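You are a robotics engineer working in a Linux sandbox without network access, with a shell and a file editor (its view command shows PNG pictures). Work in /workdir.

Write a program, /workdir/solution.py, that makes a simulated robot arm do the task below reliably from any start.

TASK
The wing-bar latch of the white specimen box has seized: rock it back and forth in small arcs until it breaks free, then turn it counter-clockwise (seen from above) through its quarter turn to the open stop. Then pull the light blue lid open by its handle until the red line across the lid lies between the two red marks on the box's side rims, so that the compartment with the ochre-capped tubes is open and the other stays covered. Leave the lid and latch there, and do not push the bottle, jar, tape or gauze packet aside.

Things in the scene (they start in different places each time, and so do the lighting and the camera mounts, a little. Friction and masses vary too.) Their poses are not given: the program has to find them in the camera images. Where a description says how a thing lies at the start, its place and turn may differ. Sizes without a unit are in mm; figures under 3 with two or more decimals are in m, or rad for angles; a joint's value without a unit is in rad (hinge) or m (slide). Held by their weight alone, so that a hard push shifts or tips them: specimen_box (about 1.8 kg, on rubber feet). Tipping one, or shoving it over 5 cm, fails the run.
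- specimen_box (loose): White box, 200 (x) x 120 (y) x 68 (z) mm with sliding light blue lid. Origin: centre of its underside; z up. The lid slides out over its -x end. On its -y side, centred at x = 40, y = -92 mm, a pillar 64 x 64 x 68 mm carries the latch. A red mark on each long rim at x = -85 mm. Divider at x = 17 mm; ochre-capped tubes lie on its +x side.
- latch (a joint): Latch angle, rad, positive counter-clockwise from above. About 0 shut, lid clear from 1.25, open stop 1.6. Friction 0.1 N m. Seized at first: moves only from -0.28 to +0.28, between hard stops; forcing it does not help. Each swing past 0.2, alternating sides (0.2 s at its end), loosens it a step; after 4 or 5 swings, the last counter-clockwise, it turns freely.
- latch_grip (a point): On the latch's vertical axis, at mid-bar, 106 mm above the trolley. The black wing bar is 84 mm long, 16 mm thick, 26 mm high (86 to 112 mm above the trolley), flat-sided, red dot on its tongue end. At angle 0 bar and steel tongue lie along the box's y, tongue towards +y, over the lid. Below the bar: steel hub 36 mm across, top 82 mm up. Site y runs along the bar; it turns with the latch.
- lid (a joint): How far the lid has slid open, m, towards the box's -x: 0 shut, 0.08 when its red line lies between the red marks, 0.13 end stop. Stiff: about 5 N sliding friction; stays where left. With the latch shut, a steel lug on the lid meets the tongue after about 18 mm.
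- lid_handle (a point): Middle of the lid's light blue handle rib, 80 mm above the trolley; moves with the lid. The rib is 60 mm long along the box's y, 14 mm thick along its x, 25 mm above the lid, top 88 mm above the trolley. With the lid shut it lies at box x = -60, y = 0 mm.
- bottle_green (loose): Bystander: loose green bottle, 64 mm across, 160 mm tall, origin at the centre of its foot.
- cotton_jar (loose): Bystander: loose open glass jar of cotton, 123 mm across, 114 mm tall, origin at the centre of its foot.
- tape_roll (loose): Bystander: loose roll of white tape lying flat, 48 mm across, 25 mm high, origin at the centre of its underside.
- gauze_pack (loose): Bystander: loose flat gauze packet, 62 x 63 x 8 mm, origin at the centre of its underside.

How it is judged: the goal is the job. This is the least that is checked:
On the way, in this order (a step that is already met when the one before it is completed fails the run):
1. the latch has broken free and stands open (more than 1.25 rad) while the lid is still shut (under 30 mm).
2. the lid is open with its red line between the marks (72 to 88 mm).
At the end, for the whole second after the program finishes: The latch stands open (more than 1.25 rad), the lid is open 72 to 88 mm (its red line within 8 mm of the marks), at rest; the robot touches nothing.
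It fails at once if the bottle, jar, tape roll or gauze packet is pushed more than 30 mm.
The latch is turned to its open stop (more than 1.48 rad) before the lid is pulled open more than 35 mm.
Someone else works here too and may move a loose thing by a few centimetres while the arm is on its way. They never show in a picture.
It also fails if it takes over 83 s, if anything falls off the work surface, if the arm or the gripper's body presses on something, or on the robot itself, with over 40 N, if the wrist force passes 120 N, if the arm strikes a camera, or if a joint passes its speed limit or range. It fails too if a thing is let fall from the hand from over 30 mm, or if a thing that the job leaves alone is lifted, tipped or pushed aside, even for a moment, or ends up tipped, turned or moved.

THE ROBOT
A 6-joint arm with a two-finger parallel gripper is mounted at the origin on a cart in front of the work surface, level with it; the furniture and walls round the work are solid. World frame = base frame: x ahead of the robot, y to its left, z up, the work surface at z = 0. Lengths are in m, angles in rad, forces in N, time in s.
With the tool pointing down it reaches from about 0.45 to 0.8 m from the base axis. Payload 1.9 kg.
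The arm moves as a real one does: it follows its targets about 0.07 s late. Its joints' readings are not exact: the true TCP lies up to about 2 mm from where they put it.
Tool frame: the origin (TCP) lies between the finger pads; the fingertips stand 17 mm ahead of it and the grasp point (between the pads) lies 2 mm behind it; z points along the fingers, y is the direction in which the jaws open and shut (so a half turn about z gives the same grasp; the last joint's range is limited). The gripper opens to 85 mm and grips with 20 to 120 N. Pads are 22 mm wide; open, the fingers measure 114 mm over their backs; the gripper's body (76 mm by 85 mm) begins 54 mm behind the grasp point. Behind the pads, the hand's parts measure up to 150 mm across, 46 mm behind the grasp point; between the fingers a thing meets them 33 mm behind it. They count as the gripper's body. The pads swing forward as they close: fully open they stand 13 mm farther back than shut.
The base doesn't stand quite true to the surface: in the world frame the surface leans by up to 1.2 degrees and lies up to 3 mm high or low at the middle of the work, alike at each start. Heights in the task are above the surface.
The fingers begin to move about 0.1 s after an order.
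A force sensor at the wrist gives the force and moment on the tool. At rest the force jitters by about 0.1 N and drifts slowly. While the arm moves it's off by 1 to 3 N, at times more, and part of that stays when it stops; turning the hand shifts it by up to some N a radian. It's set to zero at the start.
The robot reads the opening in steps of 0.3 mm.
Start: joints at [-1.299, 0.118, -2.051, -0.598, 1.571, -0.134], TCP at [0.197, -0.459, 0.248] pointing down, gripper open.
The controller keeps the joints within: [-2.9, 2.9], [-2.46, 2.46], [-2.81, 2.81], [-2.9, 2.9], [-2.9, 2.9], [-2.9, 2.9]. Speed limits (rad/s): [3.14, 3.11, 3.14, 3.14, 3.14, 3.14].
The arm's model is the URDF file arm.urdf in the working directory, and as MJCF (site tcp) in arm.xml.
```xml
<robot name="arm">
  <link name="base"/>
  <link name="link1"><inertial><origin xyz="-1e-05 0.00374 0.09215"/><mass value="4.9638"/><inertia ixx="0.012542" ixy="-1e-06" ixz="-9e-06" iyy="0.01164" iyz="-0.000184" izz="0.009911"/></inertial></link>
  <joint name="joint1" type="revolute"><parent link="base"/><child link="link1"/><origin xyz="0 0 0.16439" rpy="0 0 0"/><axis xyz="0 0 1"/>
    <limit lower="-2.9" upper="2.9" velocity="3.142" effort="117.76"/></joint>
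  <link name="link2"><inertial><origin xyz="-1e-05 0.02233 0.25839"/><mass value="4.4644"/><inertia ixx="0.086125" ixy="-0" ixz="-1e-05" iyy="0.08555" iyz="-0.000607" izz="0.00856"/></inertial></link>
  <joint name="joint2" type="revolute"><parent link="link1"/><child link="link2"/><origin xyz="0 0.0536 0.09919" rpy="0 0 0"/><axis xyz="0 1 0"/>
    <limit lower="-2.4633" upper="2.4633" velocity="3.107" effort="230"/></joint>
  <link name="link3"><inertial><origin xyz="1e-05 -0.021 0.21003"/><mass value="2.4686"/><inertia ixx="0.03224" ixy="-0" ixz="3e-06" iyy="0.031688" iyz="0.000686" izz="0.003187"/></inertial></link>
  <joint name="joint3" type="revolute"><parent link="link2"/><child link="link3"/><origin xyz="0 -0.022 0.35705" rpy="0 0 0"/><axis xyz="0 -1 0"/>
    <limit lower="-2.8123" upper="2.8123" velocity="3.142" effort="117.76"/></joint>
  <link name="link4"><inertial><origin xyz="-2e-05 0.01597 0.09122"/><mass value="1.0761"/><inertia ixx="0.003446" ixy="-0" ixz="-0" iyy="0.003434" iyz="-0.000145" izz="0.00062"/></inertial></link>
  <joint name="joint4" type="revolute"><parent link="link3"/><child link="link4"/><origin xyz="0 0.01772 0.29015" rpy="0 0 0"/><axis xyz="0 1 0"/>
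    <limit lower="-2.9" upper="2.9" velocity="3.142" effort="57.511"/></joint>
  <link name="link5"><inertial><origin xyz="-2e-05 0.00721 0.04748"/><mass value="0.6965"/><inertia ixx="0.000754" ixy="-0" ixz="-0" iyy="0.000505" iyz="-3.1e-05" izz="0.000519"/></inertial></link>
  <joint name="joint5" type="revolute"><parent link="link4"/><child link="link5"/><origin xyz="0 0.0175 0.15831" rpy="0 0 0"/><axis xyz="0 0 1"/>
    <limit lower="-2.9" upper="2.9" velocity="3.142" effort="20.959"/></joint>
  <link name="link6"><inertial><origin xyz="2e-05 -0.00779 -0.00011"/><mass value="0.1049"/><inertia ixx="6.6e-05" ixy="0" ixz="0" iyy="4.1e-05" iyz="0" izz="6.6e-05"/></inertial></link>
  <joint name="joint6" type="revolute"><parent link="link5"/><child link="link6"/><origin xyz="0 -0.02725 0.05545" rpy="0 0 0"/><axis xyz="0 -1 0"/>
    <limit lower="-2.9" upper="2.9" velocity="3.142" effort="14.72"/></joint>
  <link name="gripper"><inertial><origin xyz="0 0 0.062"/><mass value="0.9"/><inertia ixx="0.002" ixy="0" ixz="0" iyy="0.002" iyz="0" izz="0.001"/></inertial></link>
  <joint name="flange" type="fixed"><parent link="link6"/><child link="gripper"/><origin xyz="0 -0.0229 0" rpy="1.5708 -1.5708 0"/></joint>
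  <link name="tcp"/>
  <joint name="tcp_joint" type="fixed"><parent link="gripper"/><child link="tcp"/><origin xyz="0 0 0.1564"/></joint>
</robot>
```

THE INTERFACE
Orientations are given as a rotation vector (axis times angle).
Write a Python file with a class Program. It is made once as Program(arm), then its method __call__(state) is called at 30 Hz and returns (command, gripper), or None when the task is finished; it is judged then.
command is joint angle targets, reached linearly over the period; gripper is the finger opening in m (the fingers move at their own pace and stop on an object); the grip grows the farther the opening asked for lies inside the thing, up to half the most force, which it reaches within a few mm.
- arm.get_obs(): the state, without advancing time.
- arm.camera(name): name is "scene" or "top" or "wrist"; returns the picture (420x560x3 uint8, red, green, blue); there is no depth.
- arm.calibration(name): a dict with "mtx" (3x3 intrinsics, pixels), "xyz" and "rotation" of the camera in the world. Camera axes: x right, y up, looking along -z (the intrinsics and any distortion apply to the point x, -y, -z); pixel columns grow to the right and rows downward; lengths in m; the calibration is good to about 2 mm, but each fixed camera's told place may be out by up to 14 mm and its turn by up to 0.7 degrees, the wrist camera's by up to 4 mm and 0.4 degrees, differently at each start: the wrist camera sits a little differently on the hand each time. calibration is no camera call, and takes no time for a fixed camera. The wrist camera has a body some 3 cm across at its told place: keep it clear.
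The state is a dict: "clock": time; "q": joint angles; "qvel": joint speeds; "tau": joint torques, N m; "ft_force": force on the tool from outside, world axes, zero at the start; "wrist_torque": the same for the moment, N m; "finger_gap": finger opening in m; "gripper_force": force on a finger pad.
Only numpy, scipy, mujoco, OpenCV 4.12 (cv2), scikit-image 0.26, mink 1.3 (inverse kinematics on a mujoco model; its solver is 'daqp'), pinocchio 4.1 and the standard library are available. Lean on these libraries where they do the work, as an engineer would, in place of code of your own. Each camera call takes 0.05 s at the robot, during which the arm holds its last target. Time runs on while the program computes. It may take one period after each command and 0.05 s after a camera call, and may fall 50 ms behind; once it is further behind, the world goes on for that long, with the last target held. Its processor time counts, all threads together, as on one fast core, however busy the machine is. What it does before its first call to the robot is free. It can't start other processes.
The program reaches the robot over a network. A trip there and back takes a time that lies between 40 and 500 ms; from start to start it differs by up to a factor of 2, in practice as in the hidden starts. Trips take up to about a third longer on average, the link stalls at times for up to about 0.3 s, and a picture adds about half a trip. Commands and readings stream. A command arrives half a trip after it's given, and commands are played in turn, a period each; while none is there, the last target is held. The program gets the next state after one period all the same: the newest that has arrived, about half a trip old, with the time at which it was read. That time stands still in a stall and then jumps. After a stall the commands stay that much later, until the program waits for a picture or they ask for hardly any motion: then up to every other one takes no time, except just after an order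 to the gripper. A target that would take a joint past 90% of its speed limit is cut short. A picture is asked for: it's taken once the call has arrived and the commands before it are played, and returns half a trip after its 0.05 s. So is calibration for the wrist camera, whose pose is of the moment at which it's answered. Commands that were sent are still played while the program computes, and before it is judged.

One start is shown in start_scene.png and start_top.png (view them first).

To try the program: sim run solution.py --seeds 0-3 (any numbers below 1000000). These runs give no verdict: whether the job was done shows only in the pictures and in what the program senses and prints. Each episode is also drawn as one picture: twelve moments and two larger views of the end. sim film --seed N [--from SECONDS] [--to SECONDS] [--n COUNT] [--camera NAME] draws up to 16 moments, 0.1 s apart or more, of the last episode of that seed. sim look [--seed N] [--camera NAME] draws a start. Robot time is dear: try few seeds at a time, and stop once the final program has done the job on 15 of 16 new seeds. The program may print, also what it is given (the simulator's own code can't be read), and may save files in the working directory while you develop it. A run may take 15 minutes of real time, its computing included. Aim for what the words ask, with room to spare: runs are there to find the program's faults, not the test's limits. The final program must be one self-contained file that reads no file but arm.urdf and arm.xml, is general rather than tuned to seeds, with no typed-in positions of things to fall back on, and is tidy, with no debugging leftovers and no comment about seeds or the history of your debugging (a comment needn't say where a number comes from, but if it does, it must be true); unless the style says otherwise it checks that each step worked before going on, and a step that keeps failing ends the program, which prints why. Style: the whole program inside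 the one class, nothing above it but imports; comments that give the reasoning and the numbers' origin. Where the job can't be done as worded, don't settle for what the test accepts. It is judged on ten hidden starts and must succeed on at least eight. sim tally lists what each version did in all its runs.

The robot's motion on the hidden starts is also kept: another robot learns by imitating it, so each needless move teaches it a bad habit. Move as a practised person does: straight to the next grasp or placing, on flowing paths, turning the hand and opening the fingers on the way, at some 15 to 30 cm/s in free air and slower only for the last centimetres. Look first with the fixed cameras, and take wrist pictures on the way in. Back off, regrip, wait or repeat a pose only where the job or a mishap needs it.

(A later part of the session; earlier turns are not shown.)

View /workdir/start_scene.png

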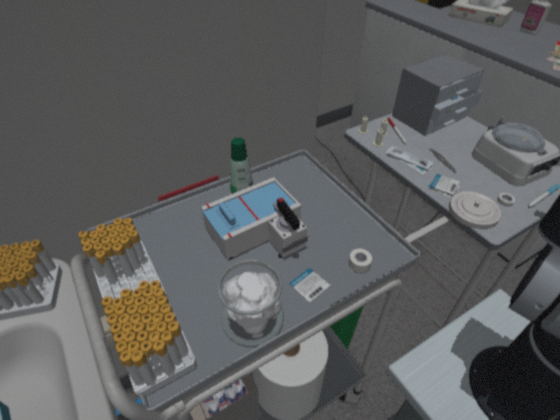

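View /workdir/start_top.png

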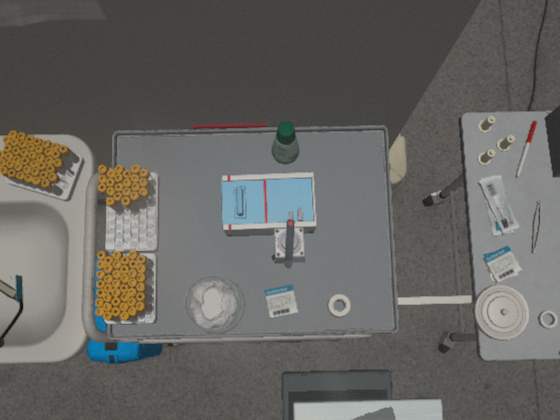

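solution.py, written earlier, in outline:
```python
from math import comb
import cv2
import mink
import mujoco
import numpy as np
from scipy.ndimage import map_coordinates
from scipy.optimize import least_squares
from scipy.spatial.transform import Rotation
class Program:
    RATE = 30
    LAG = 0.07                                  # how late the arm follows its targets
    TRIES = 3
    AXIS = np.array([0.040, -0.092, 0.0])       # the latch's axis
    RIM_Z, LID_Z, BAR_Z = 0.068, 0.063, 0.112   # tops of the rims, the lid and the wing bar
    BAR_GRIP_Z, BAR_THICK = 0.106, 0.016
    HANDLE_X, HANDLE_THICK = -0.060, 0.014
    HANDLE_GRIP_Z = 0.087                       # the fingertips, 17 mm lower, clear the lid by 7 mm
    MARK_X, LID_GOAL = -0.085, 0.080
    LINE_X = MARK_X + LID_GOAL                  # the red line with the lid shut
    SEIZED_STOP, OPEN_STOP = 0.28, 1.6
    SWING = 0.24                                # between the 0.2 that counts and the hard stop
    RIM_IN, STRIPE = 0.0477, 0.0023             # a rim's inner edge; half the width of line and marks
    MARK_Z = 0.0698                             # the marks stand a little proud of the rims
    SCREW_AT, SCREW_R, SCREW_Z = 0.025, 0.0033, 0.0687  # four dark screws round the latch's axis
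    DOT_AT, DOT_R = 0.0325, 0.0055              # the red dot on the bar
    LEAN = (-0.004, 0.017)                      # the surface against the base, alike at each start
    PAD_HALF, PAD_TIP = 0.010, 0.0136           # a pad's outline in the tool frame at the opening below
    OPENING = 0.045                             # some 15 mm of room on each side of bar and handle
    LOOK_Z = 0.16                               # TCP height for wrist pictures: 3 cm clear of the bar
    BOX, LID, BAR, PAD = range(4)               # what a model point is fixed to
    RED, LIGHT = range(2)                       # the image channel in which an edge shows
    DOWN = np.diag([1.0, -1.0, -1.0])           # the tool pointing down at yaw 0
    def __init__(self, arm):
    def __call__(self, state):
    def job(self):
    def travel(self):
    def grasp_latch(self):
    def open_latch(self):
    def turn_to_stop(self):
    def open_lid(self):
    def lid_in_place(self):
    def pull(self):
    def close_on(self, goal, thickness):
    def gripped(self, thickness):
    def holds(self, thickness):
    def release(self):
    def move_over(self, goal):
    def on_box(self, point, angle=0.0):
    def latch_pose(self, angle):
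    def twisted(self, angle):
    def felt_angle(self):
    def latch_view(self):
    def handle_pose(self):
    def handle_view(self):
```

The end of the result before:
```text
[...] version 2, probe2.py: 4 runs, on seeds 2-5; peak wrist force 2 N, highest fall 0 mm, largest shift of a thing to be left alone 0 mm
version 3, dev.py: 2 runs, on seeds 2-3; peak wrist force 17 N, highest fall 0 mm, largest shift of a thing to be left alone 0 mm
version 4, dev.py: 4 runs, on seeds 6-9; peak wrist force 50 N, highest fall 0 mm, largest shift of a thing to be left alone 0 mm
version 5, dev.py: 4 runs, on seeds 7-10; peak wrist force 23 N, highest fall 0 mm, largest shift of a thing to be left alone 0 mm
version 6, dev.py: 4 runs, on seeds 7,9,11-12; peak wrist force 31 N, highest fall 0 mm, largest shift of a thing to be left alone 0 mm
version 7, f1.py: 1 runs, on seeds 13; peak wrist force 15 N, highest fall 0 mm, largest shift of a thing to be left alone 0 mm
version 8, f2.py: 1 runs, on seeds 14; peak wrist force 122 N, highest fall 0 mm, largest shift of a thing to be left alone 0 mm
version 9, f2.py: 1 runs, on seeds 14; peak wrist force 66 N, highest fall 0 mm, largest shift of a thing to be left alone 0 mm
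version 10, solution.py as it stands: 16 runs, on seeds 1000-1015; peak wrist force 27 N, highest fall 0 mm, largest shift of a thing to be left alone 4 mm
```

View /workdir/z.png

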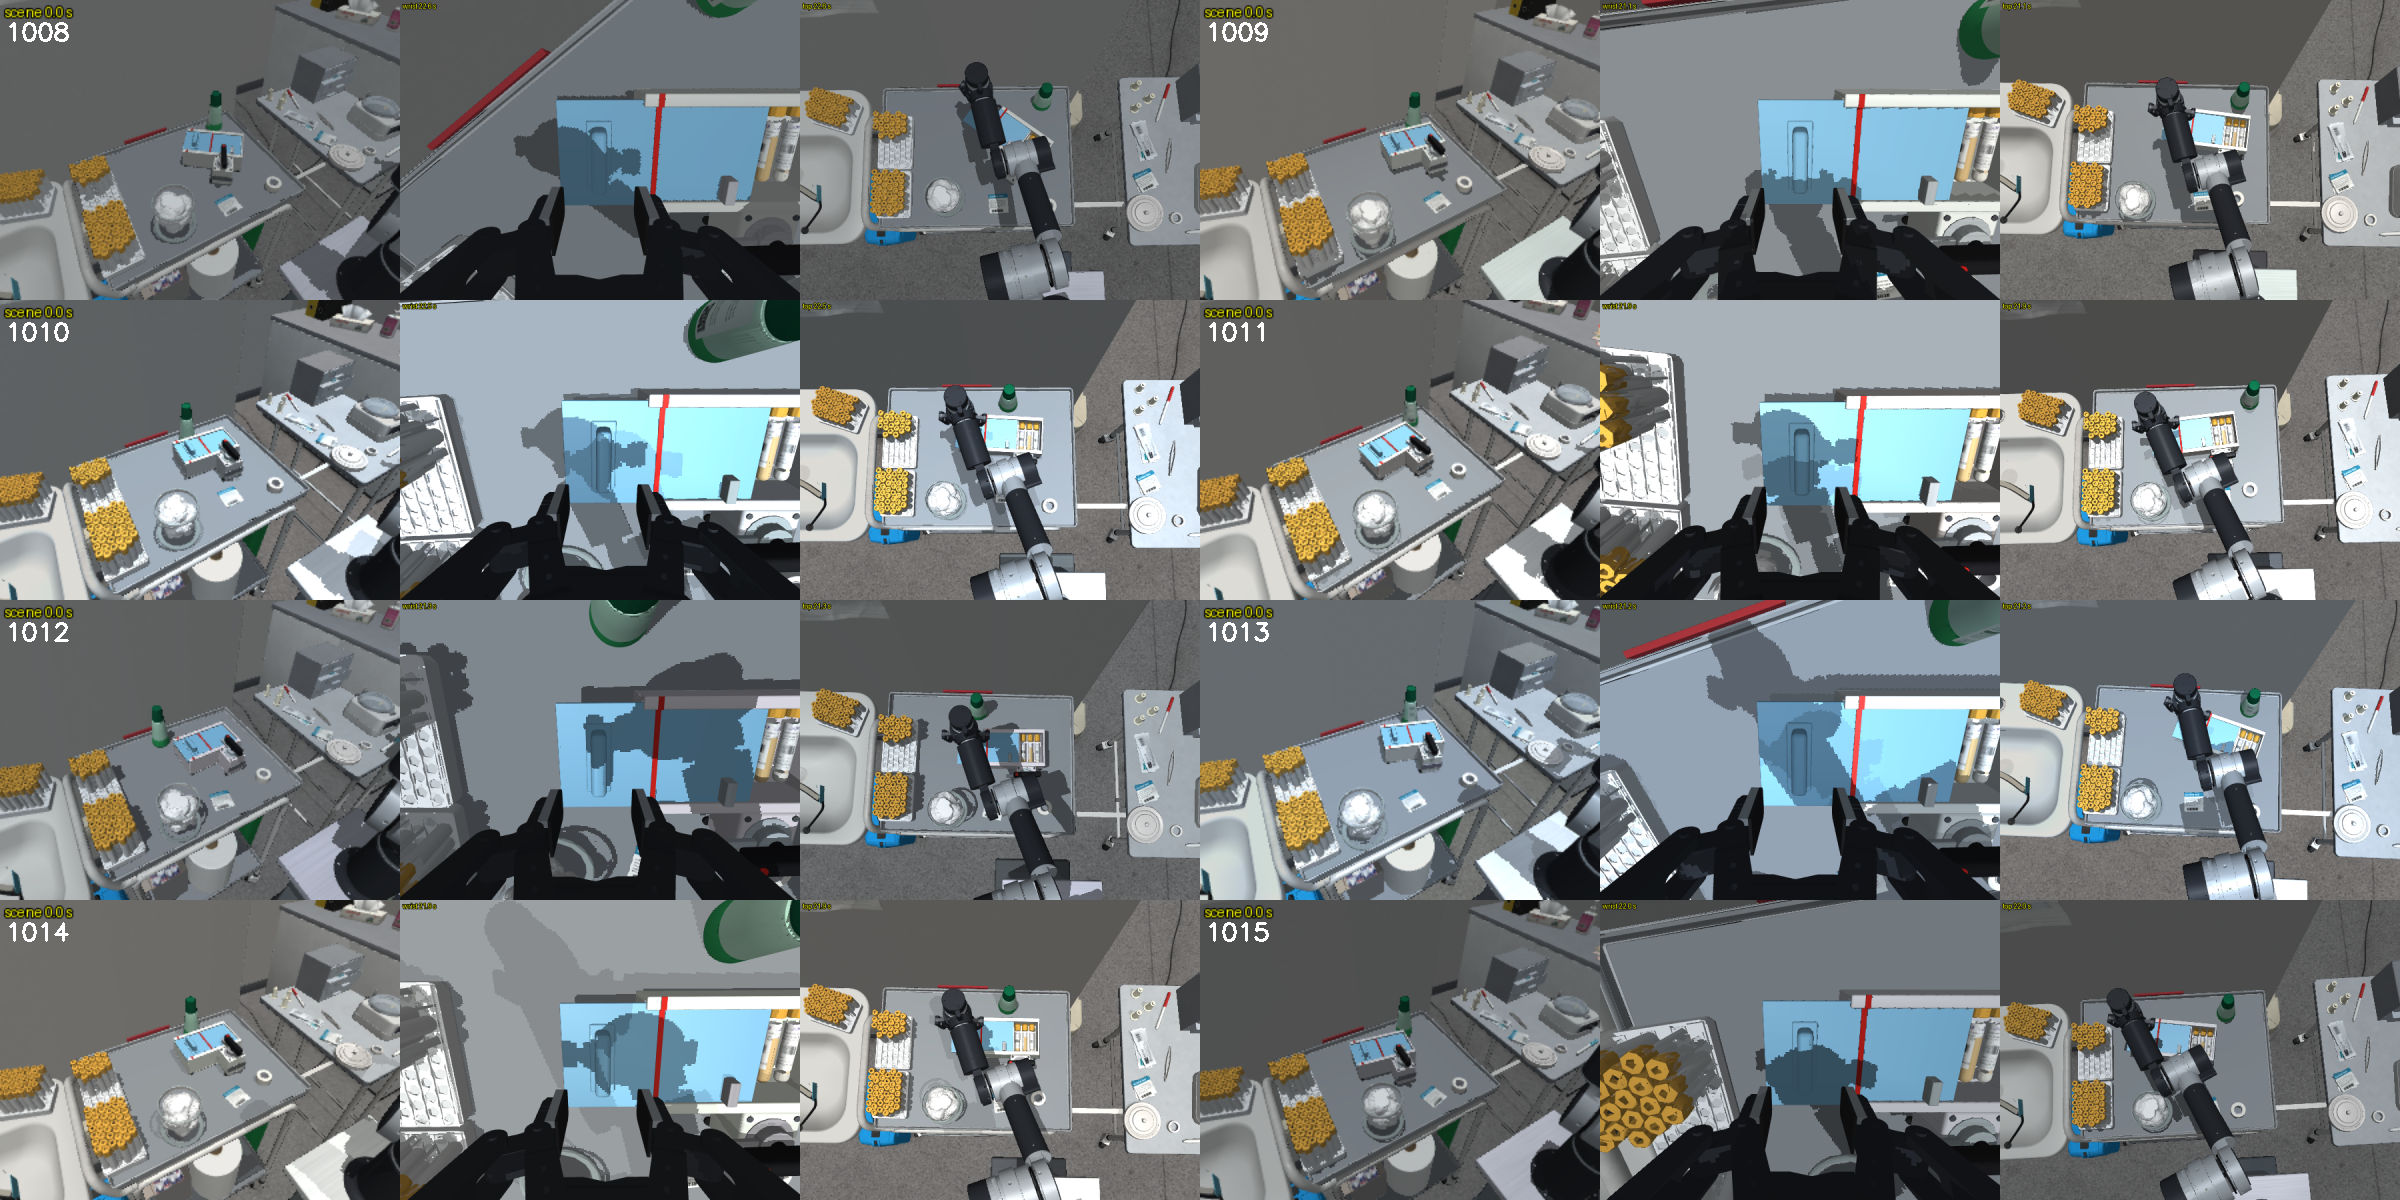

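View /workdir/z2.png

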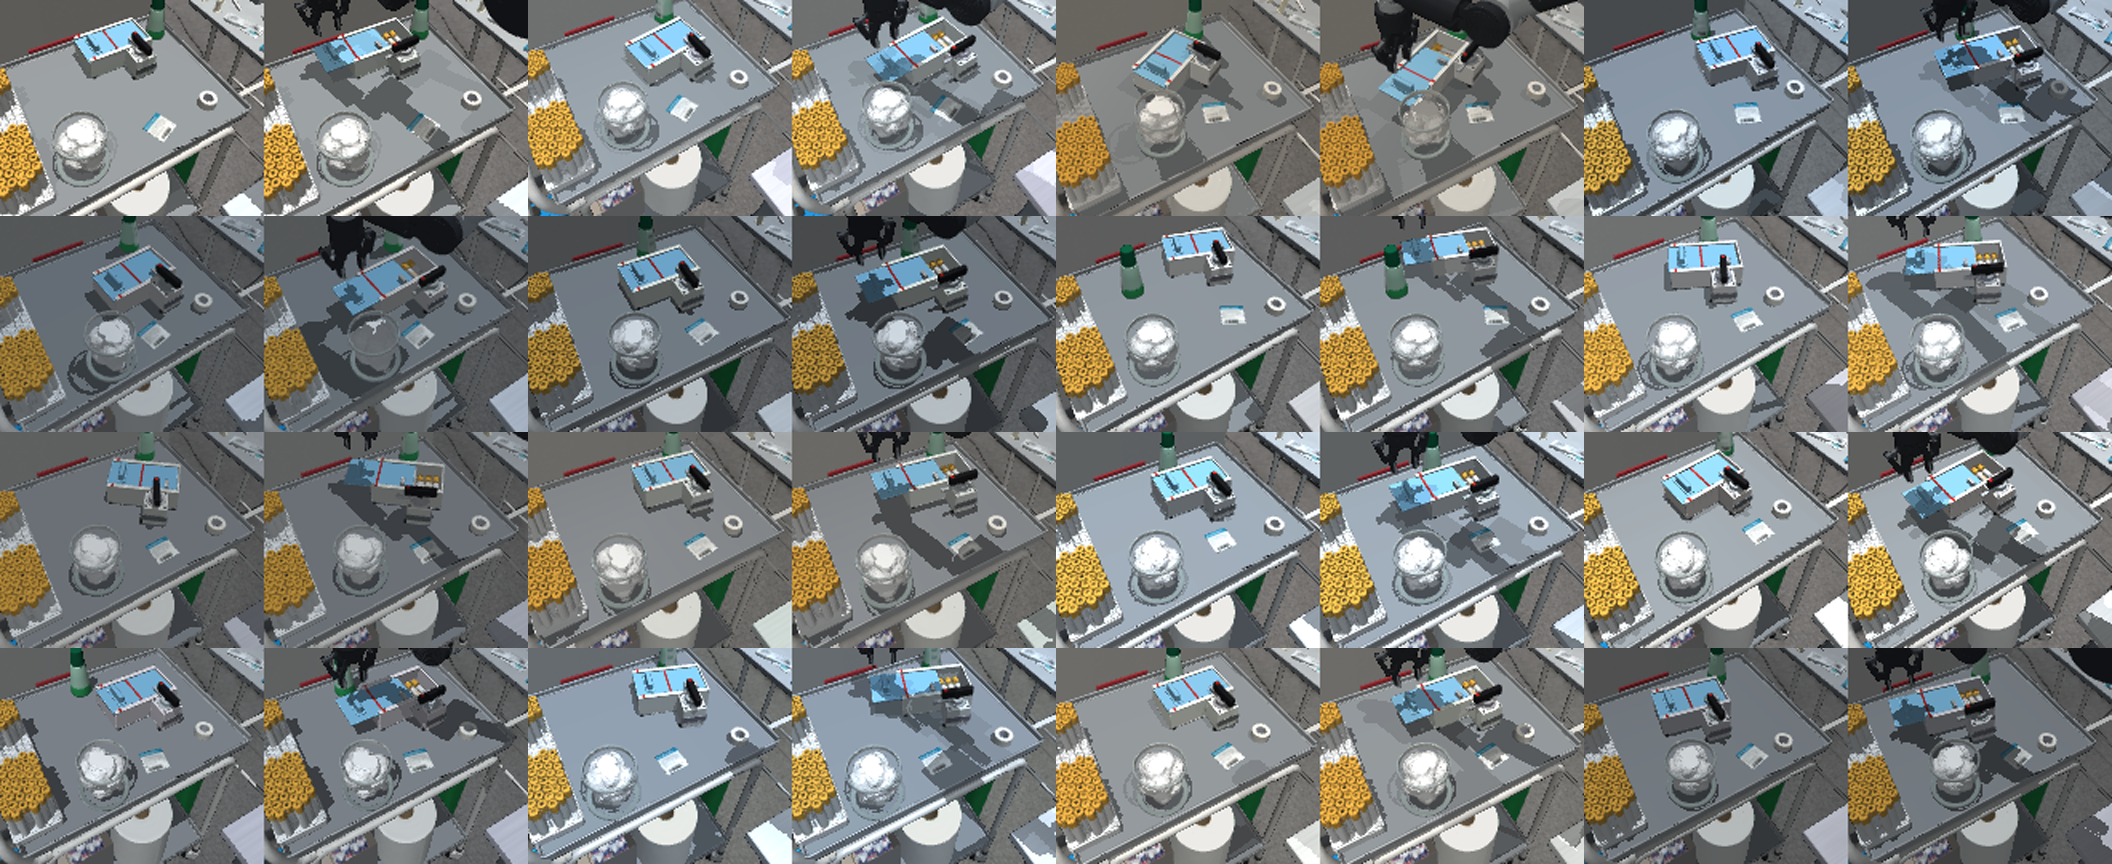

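```bash
cd /workdir; sim film --seed 1002 --from 16.5 --to 21.5 --n 12 --camera scene; sim film --seed 1006 --from 17 --to 22.5 --n 12 --camera scene
python3 - <<'E'
import glob,cv2,numpy as np,os
I=[]
for s in range(1000,1016):
    im=cv2.imread(sorted(glob.glob('pics/film_41_%d.png'%s)+glob.glob('pics/film_49_%d.png'%s)+glob.glob('pics/film_*_%d.png'%s),key=os.path.getmtime)[0]);a=im[:225,:300];b=im[450:675,900:1200]
    d=cv2.absdiff(a,b)[60:215,70:235];d=np.clip(d.astype(int)*4,0,255).astype(np.uint8);d=cv2.resize(d,None,fx=3,fy=3,interpolation=cv2.INTER_NEAREST);cv2.putText(d,str(s),(5,20),0,.7,(0,255,255),2);I.append(d)
cv2.imwrite('z2.png',np.vstack([np.hstack(I[i:i+4]) for i in range(0,16,4)]))
E
```

View /workdir/z2.png

```text
picture: /workdir/pics/part_0_1002.png
picture: /workdir/pics/part_1_1006.png
```

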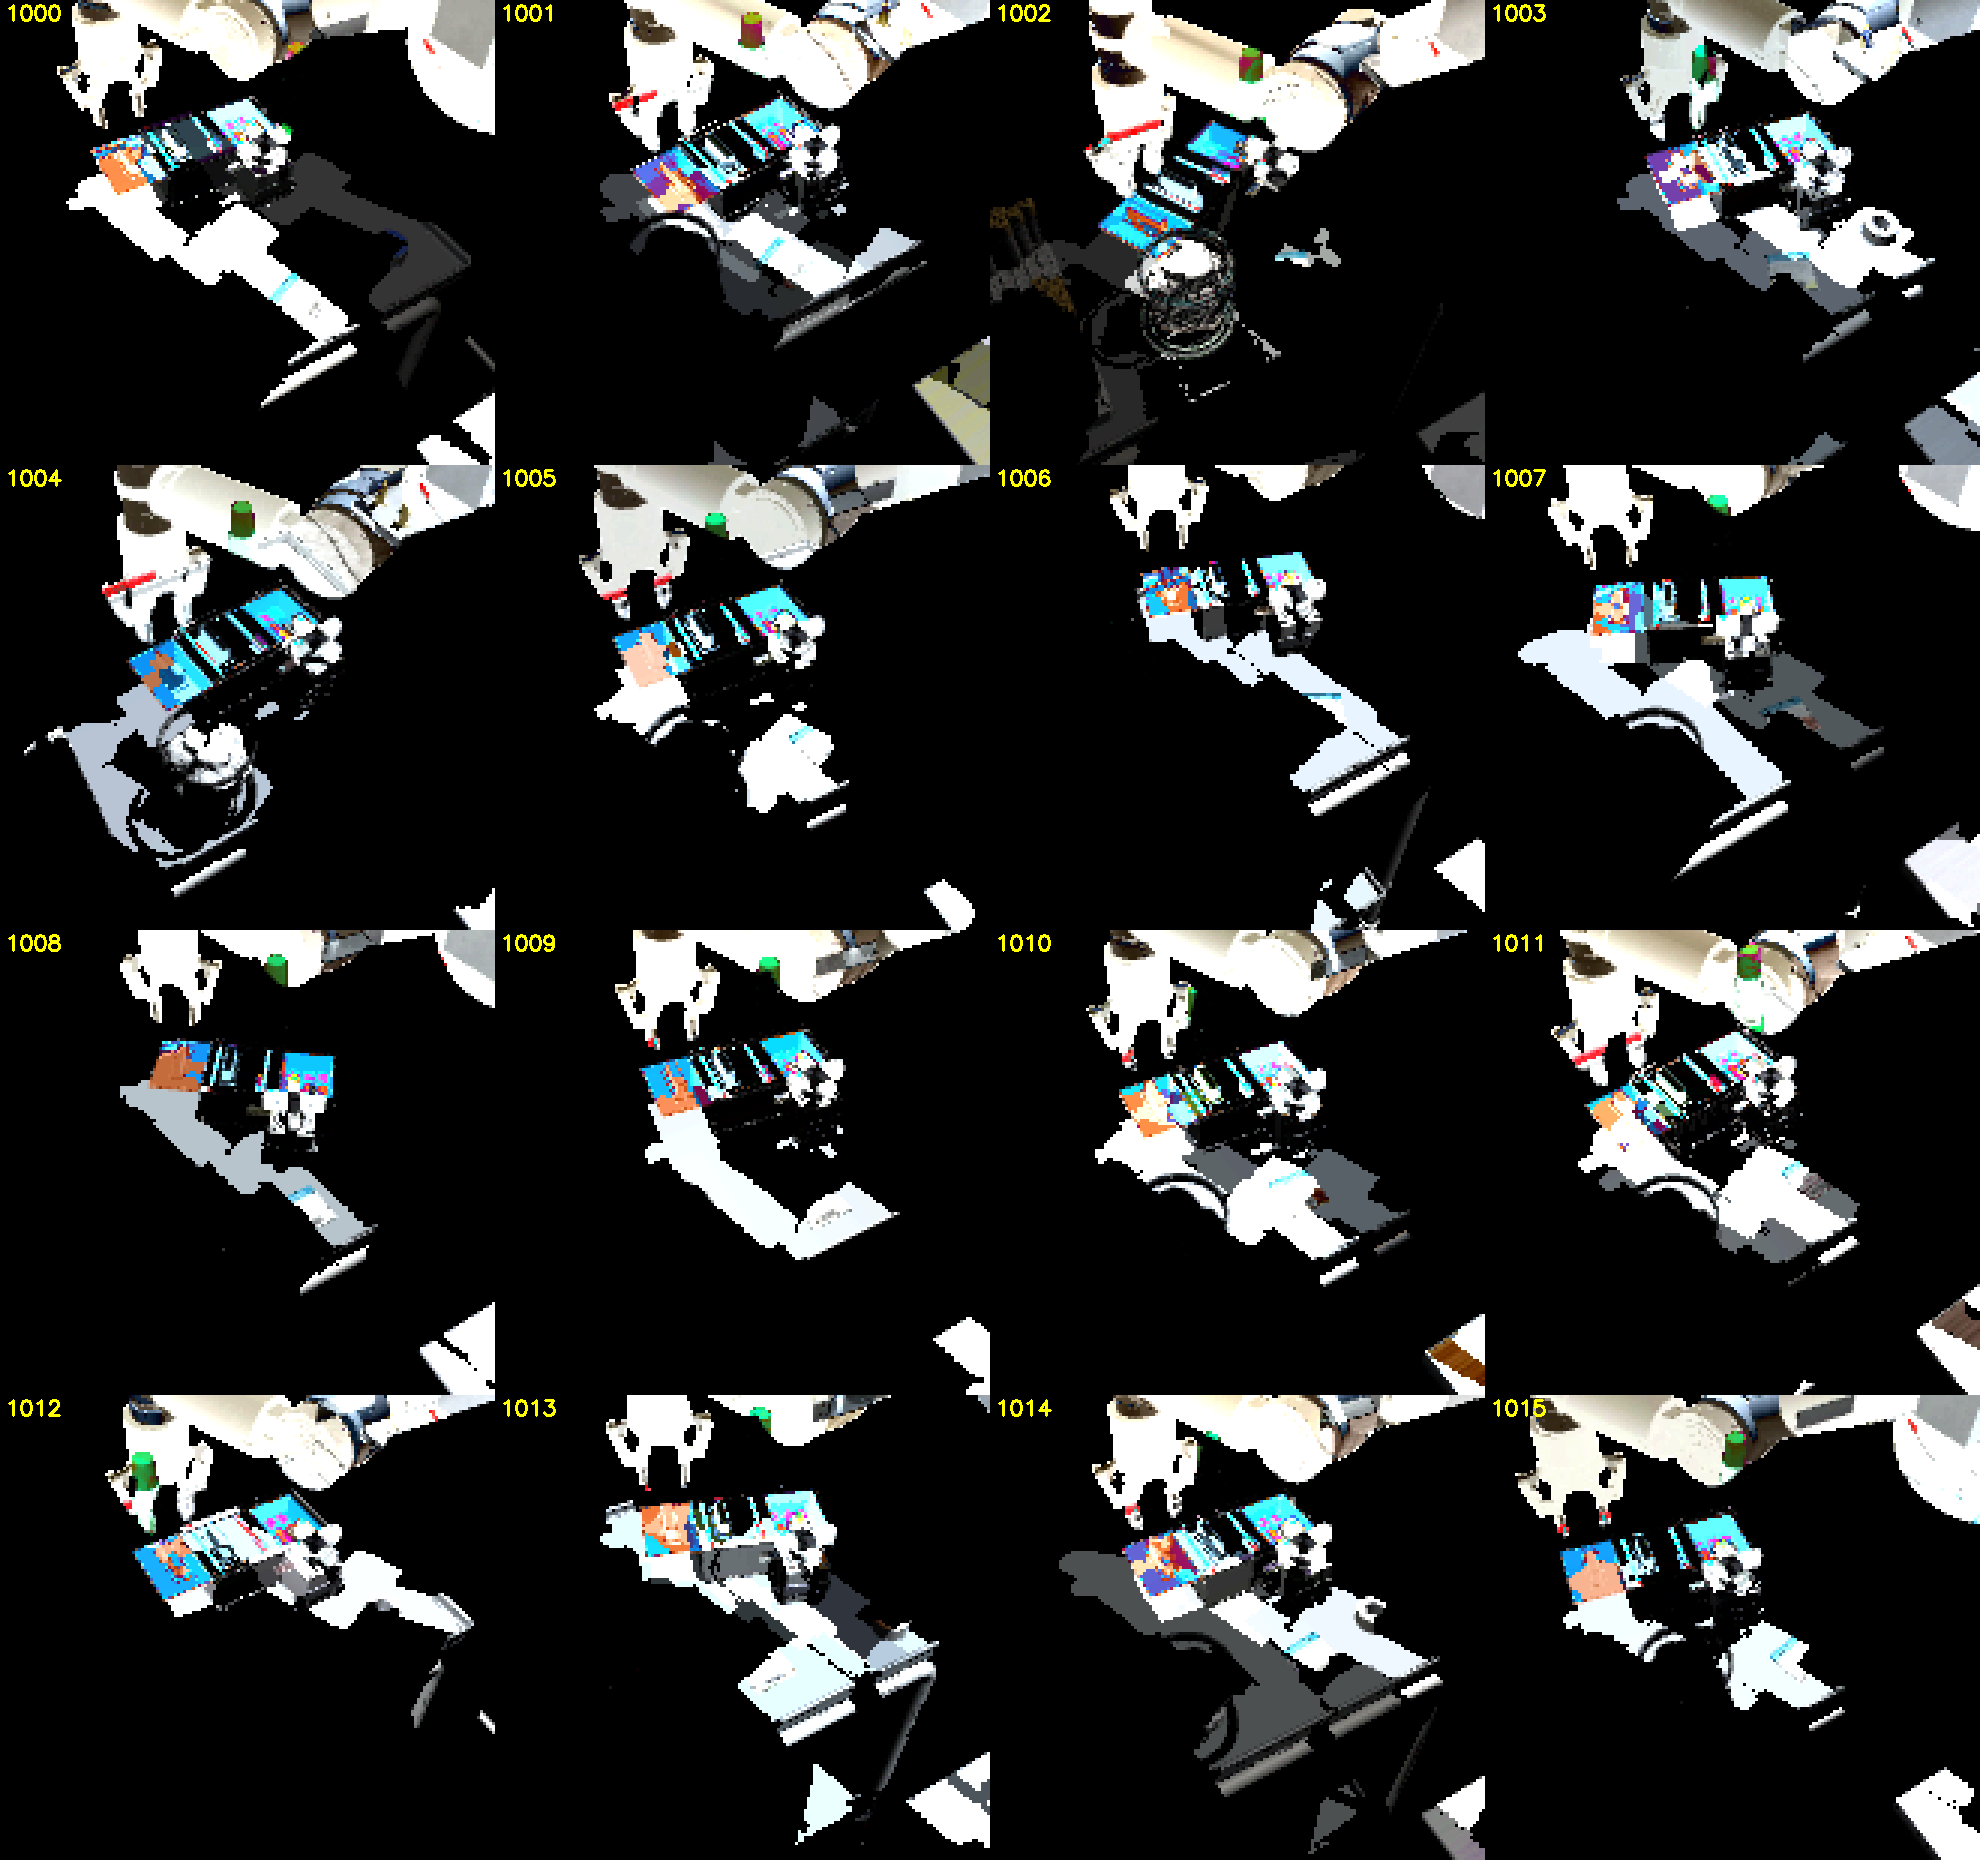

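```bash
cd /workdir; sim film --seed 1002 --from 17.6 --to 20.9 --n 12 --camera wrist; sim look --seed 1002 --camera top; python3 - <<'E'
import cv2,numpy as np,glob,os
im=cv2.imread('pics/part_0_1002.png');print(im.shape)
f=max(glob.glob('pics/look_*'),key=os.path.getmtime);t=cv2.imread(f)
cv2.imwrite('z2.png',cv2.resize(t[130:340,150:380],None,fx=4,fy=4,interpolation=cv2.INTER_CUBIC))
E
```

View /workdir/pics/part_0_1002.png

View /workdir/pics/part_2_1002.png

View /workdir/z2.png

```text
picture: /workdir/pics/part_2_1002.png
picture: /workdir/pics/look_81.png
(675, 1200, 3)
```

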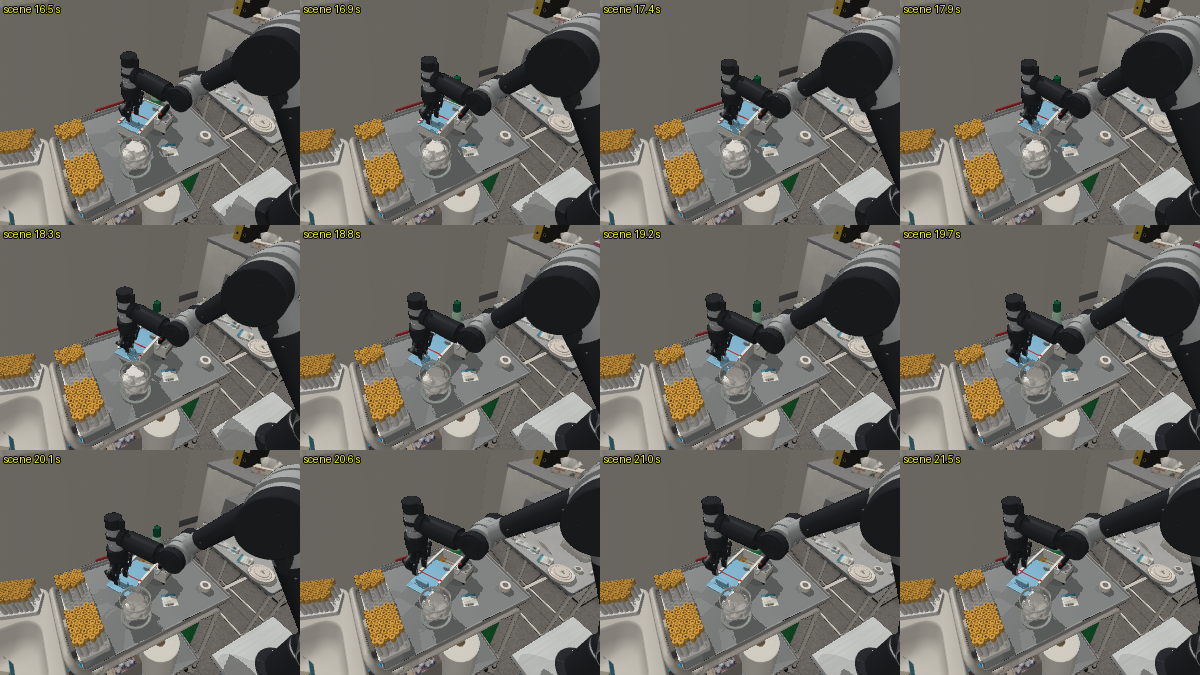

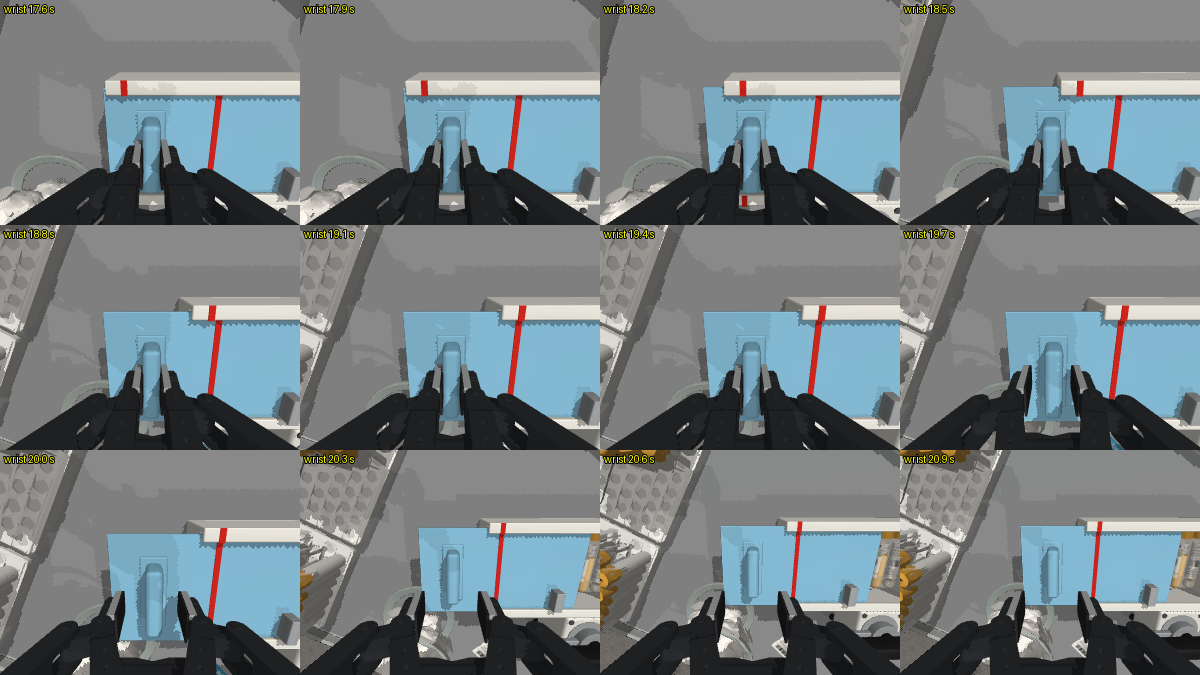

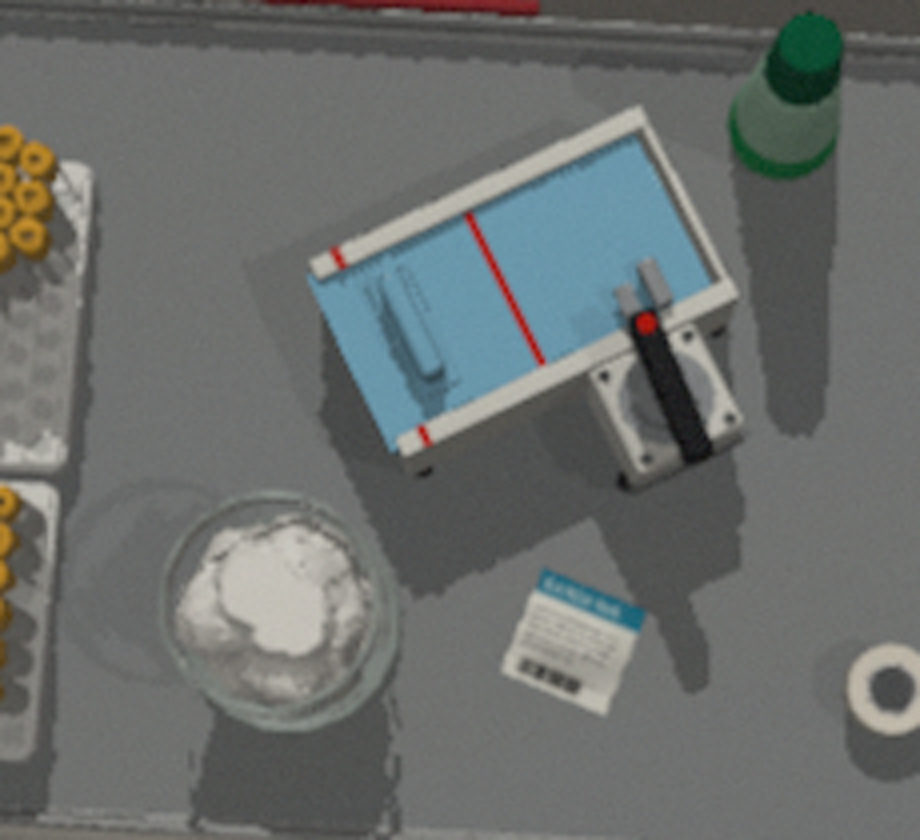

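```bash
cd /workdir; cp looks.txt looks_all.txt; ls -t pics/look_* | head -1 | sed 's|^|/workdir/|' >> looks_all.txt; for s in $(seq 300 439); do sim look --seed $s --camera top; done | sed 's/picture: //' >> looks_all.txt
cat > t7.py <<'E'
import pickle,glob,numpy as np,cv2
from solution import *
np.set_printoptions(precision=0,suppress=True,linewidth=190)
P=[pickle.load(open(f,'rb')) for f in sorted(glob.glob('d/p*.pkl'))]
cam=(P[0]['top'][1]['mtx'],np.mean([p['top'][1]['xyz'] for p in P],0),Rotation.from_rotvec(np.mean([p['top'][1]['rotation'] for p in P],0)).as_matrix())
p=Program(None);rows=[];ims=[];seeds=list(range(200,260))+[1002]+list(range(300,440))
for sd,f in zip(seeds,open('looks_all.txt')):
    im=cv2.imread(f.strip())[:,:,::-1];b=p.search(p.channels(im),cam)
    if b is None:print('none',sd);continue
    # rectify at lid height in the box frame, 1 mm / px
    X,Y=np.meshgrid(np.arange(-330,130)/1e3,np.arange(160,-260,-1)/1e3)
    uv=p.project(cam,np.stack([X,Y,0*X+.063],-1)@p.rotation(b).T+b[:3]).astype(np.float32);r=cv2.remap(np.ascontiguousarray(im[:,:,::-1]),uv,None,cv2.INTER_CUBIC)
    g=cv2.GaussianBlur(im.min(2).astype(np.float32),(0,0),1);k=lambda R:cv2.circle(np.zeros((81,81),np.float32),(40,40),R,1,-1)
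    K=k(19)/k(19).sum()-(k(36)-k(26))/(k(36)-k(26)).sum();c=cv2.filter2D(g,-1,K);c[:235]=-99;c[330:]=-99;c[:,:175]=-99;c[:,270:]=-99
    v,u=np.unravel_index(c.argmax(),c.shape);loc=(p.on_plane(cam,np.array([[u,v]],float),.09)[0]-b[:3])@p.rotation(b)
    d=np.hypot(max(-.18-loc[0],loc[0]+.1,0),max(abs(loc[1])-.055,0))-.0615
    cv2.rectangle(r,(150,105),(230,215),(0,255,255),1);cv2.putText(r,'%d %.0f'%(sd,d*1e3),(5,20),0,.7,(0,255,255),2)
    rows.append([sd,loc[0]*1e3,loc[1]*1e3,d*1e3,(b[3]+np.pi/2)*57.3,b[6]*1e3]);ims.append(r)
rows=np.array(rows);o=np.argsort(rows[:,3]);print(len(rows),rows.min(0),rows.max(0));print(rows[o[:14]])
cv2.imwrite('z2.png',np.vstack([np.hstack([ims[i] for i in o[j:j+4]]) for j in (0,4,8)]))
E
python3 t7.py
```

View /workdir/z2.png

```text
none 300
200 [ 200. -341. -326.  -12.  -39.    0.] [1002.  -20.   14.  212.   38.   10.]
[[1002. -191. -103.  -12.   25.    6.]
 [ 248. -182. -122.    5.    7.    4.]
 [ 410. -211. -124.   14.   14.    6.]
 [ 424. -223. -119.   16.   18.    2.]
 [ 319. -185. -137.   21.   -2.    2.]
 [ 353. -177. -138.   21.    4.    2.]
 [ 394. -179. -138.   21.   10.    2.]
 [ 232. -201. -142.   28.   -3.    2.]
 [ 347. -152. -145.   28.   -3.    2.]
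 [ 421. -231. -133.   32.   24.    0.]
 [ 422. -243. -124.   32.    7.    4.]
 [ 350. -276.  -14.   34.   38.    8.]
 [ 206. -218. -143.   35.   20.    2.]
 [ 252. -230. -139.   36.   -3.    4.]]
```

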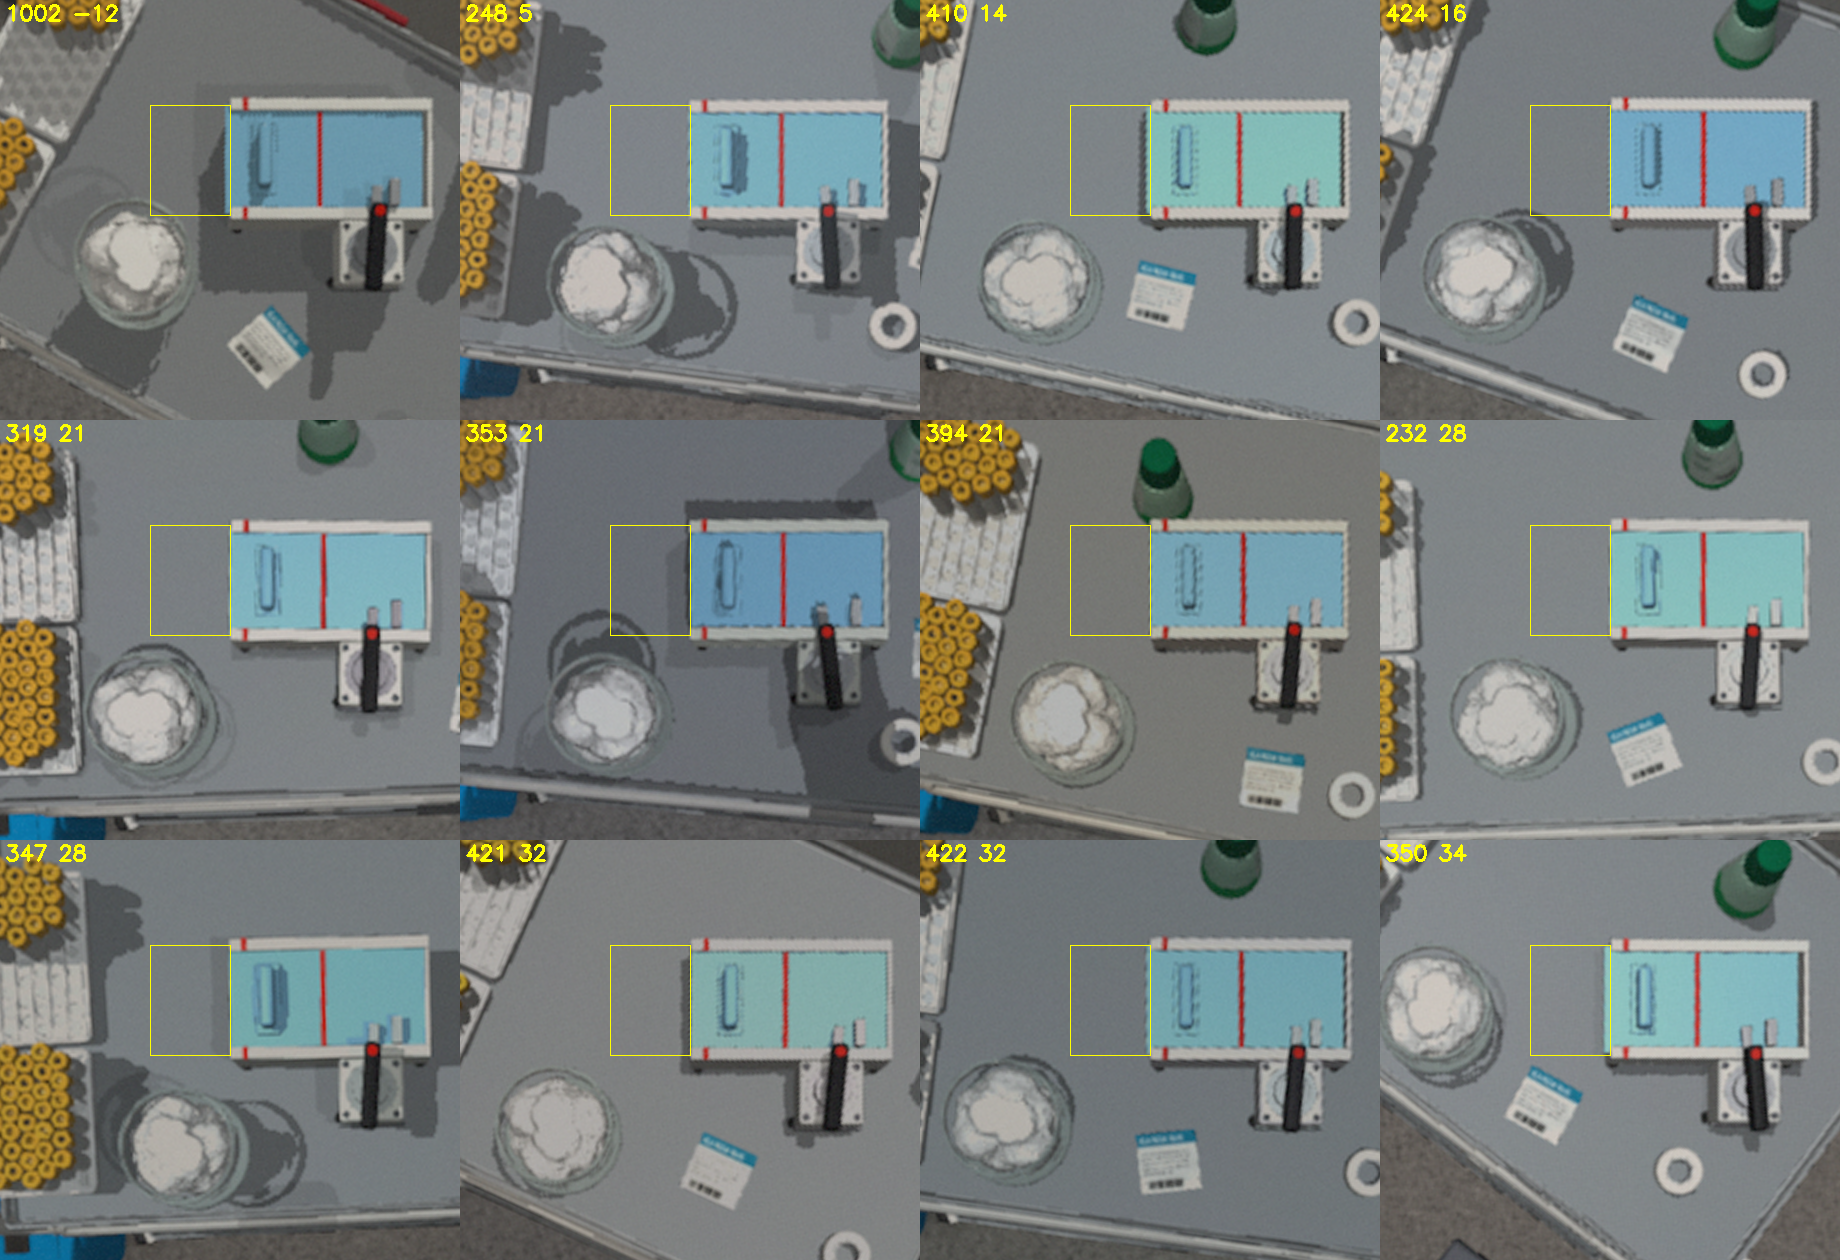

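```bash
cd /workdir; cat > t8.py <<'E'
import pickle,glob,numpy as np,cv2
from solution import *
np.set_printoptions(precision=3,suppress=True,linewidth=190)
P=[pickle.load(open(f,'rb')) for f in sorted(glob.glob('d/p*.pkl'))]
cam=(P[0]['top'][1]['mtx'],np.mean([p['top'][1]['xyz'] for p in P],0),Rotation.from_rotvec(np.mean([p['top'][1]['rotation'] for p in P],0)).as_matrix())
p=Program(None);F=[f.strip() for f in open('looks_all.txt')]
im=cv2.imread(F[61]);red=p.channels(im[:,:,::-1])[0]
cv2.imwrite('z2.png',cv2.resize(np.hstack([im,cv2.cvtColor(((red>.25)*255).astype(np.uint8),cv2.COLOR_GRAY2BGR)]),None,fx=1.8,fy=1.8))
out=[]
for f in F:
    ch=p.channels(cv2.imread(f)[:,:,::-1]);b=p.search(ch,cam)
    if b is None:continue
    L=np.c_[np.full(30,p.LINE_X-b[6]),np.linspace(-.04,.04,30),np.full(30,.063)][:,None]+np.c_[np.linspace(-.004,.004,9),np.zeros((9,2))]
    r=p.sample(ch[0],p.project(cam,L@p.rotation(b).T+b[:3])).max(1);out.append([r.min(),np.median(r)])
out=np.array(out);print(np.sort(out[:,0])[:12],np.sort(out[:,1])[:12],np.median(out,0))
E
python3 t8.py
```

View /workdir/z2.png

```text
[0.264 0.288 0.294 0.307 0.308 0.309 0.311 0.313 0.314 0.315 0.315 0.316] [0.315 0.32  0.337 0.34  0.344 0.345 0.346 0.348 0.355 0.355 0.356 0.359] [0.421 0.496]
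```

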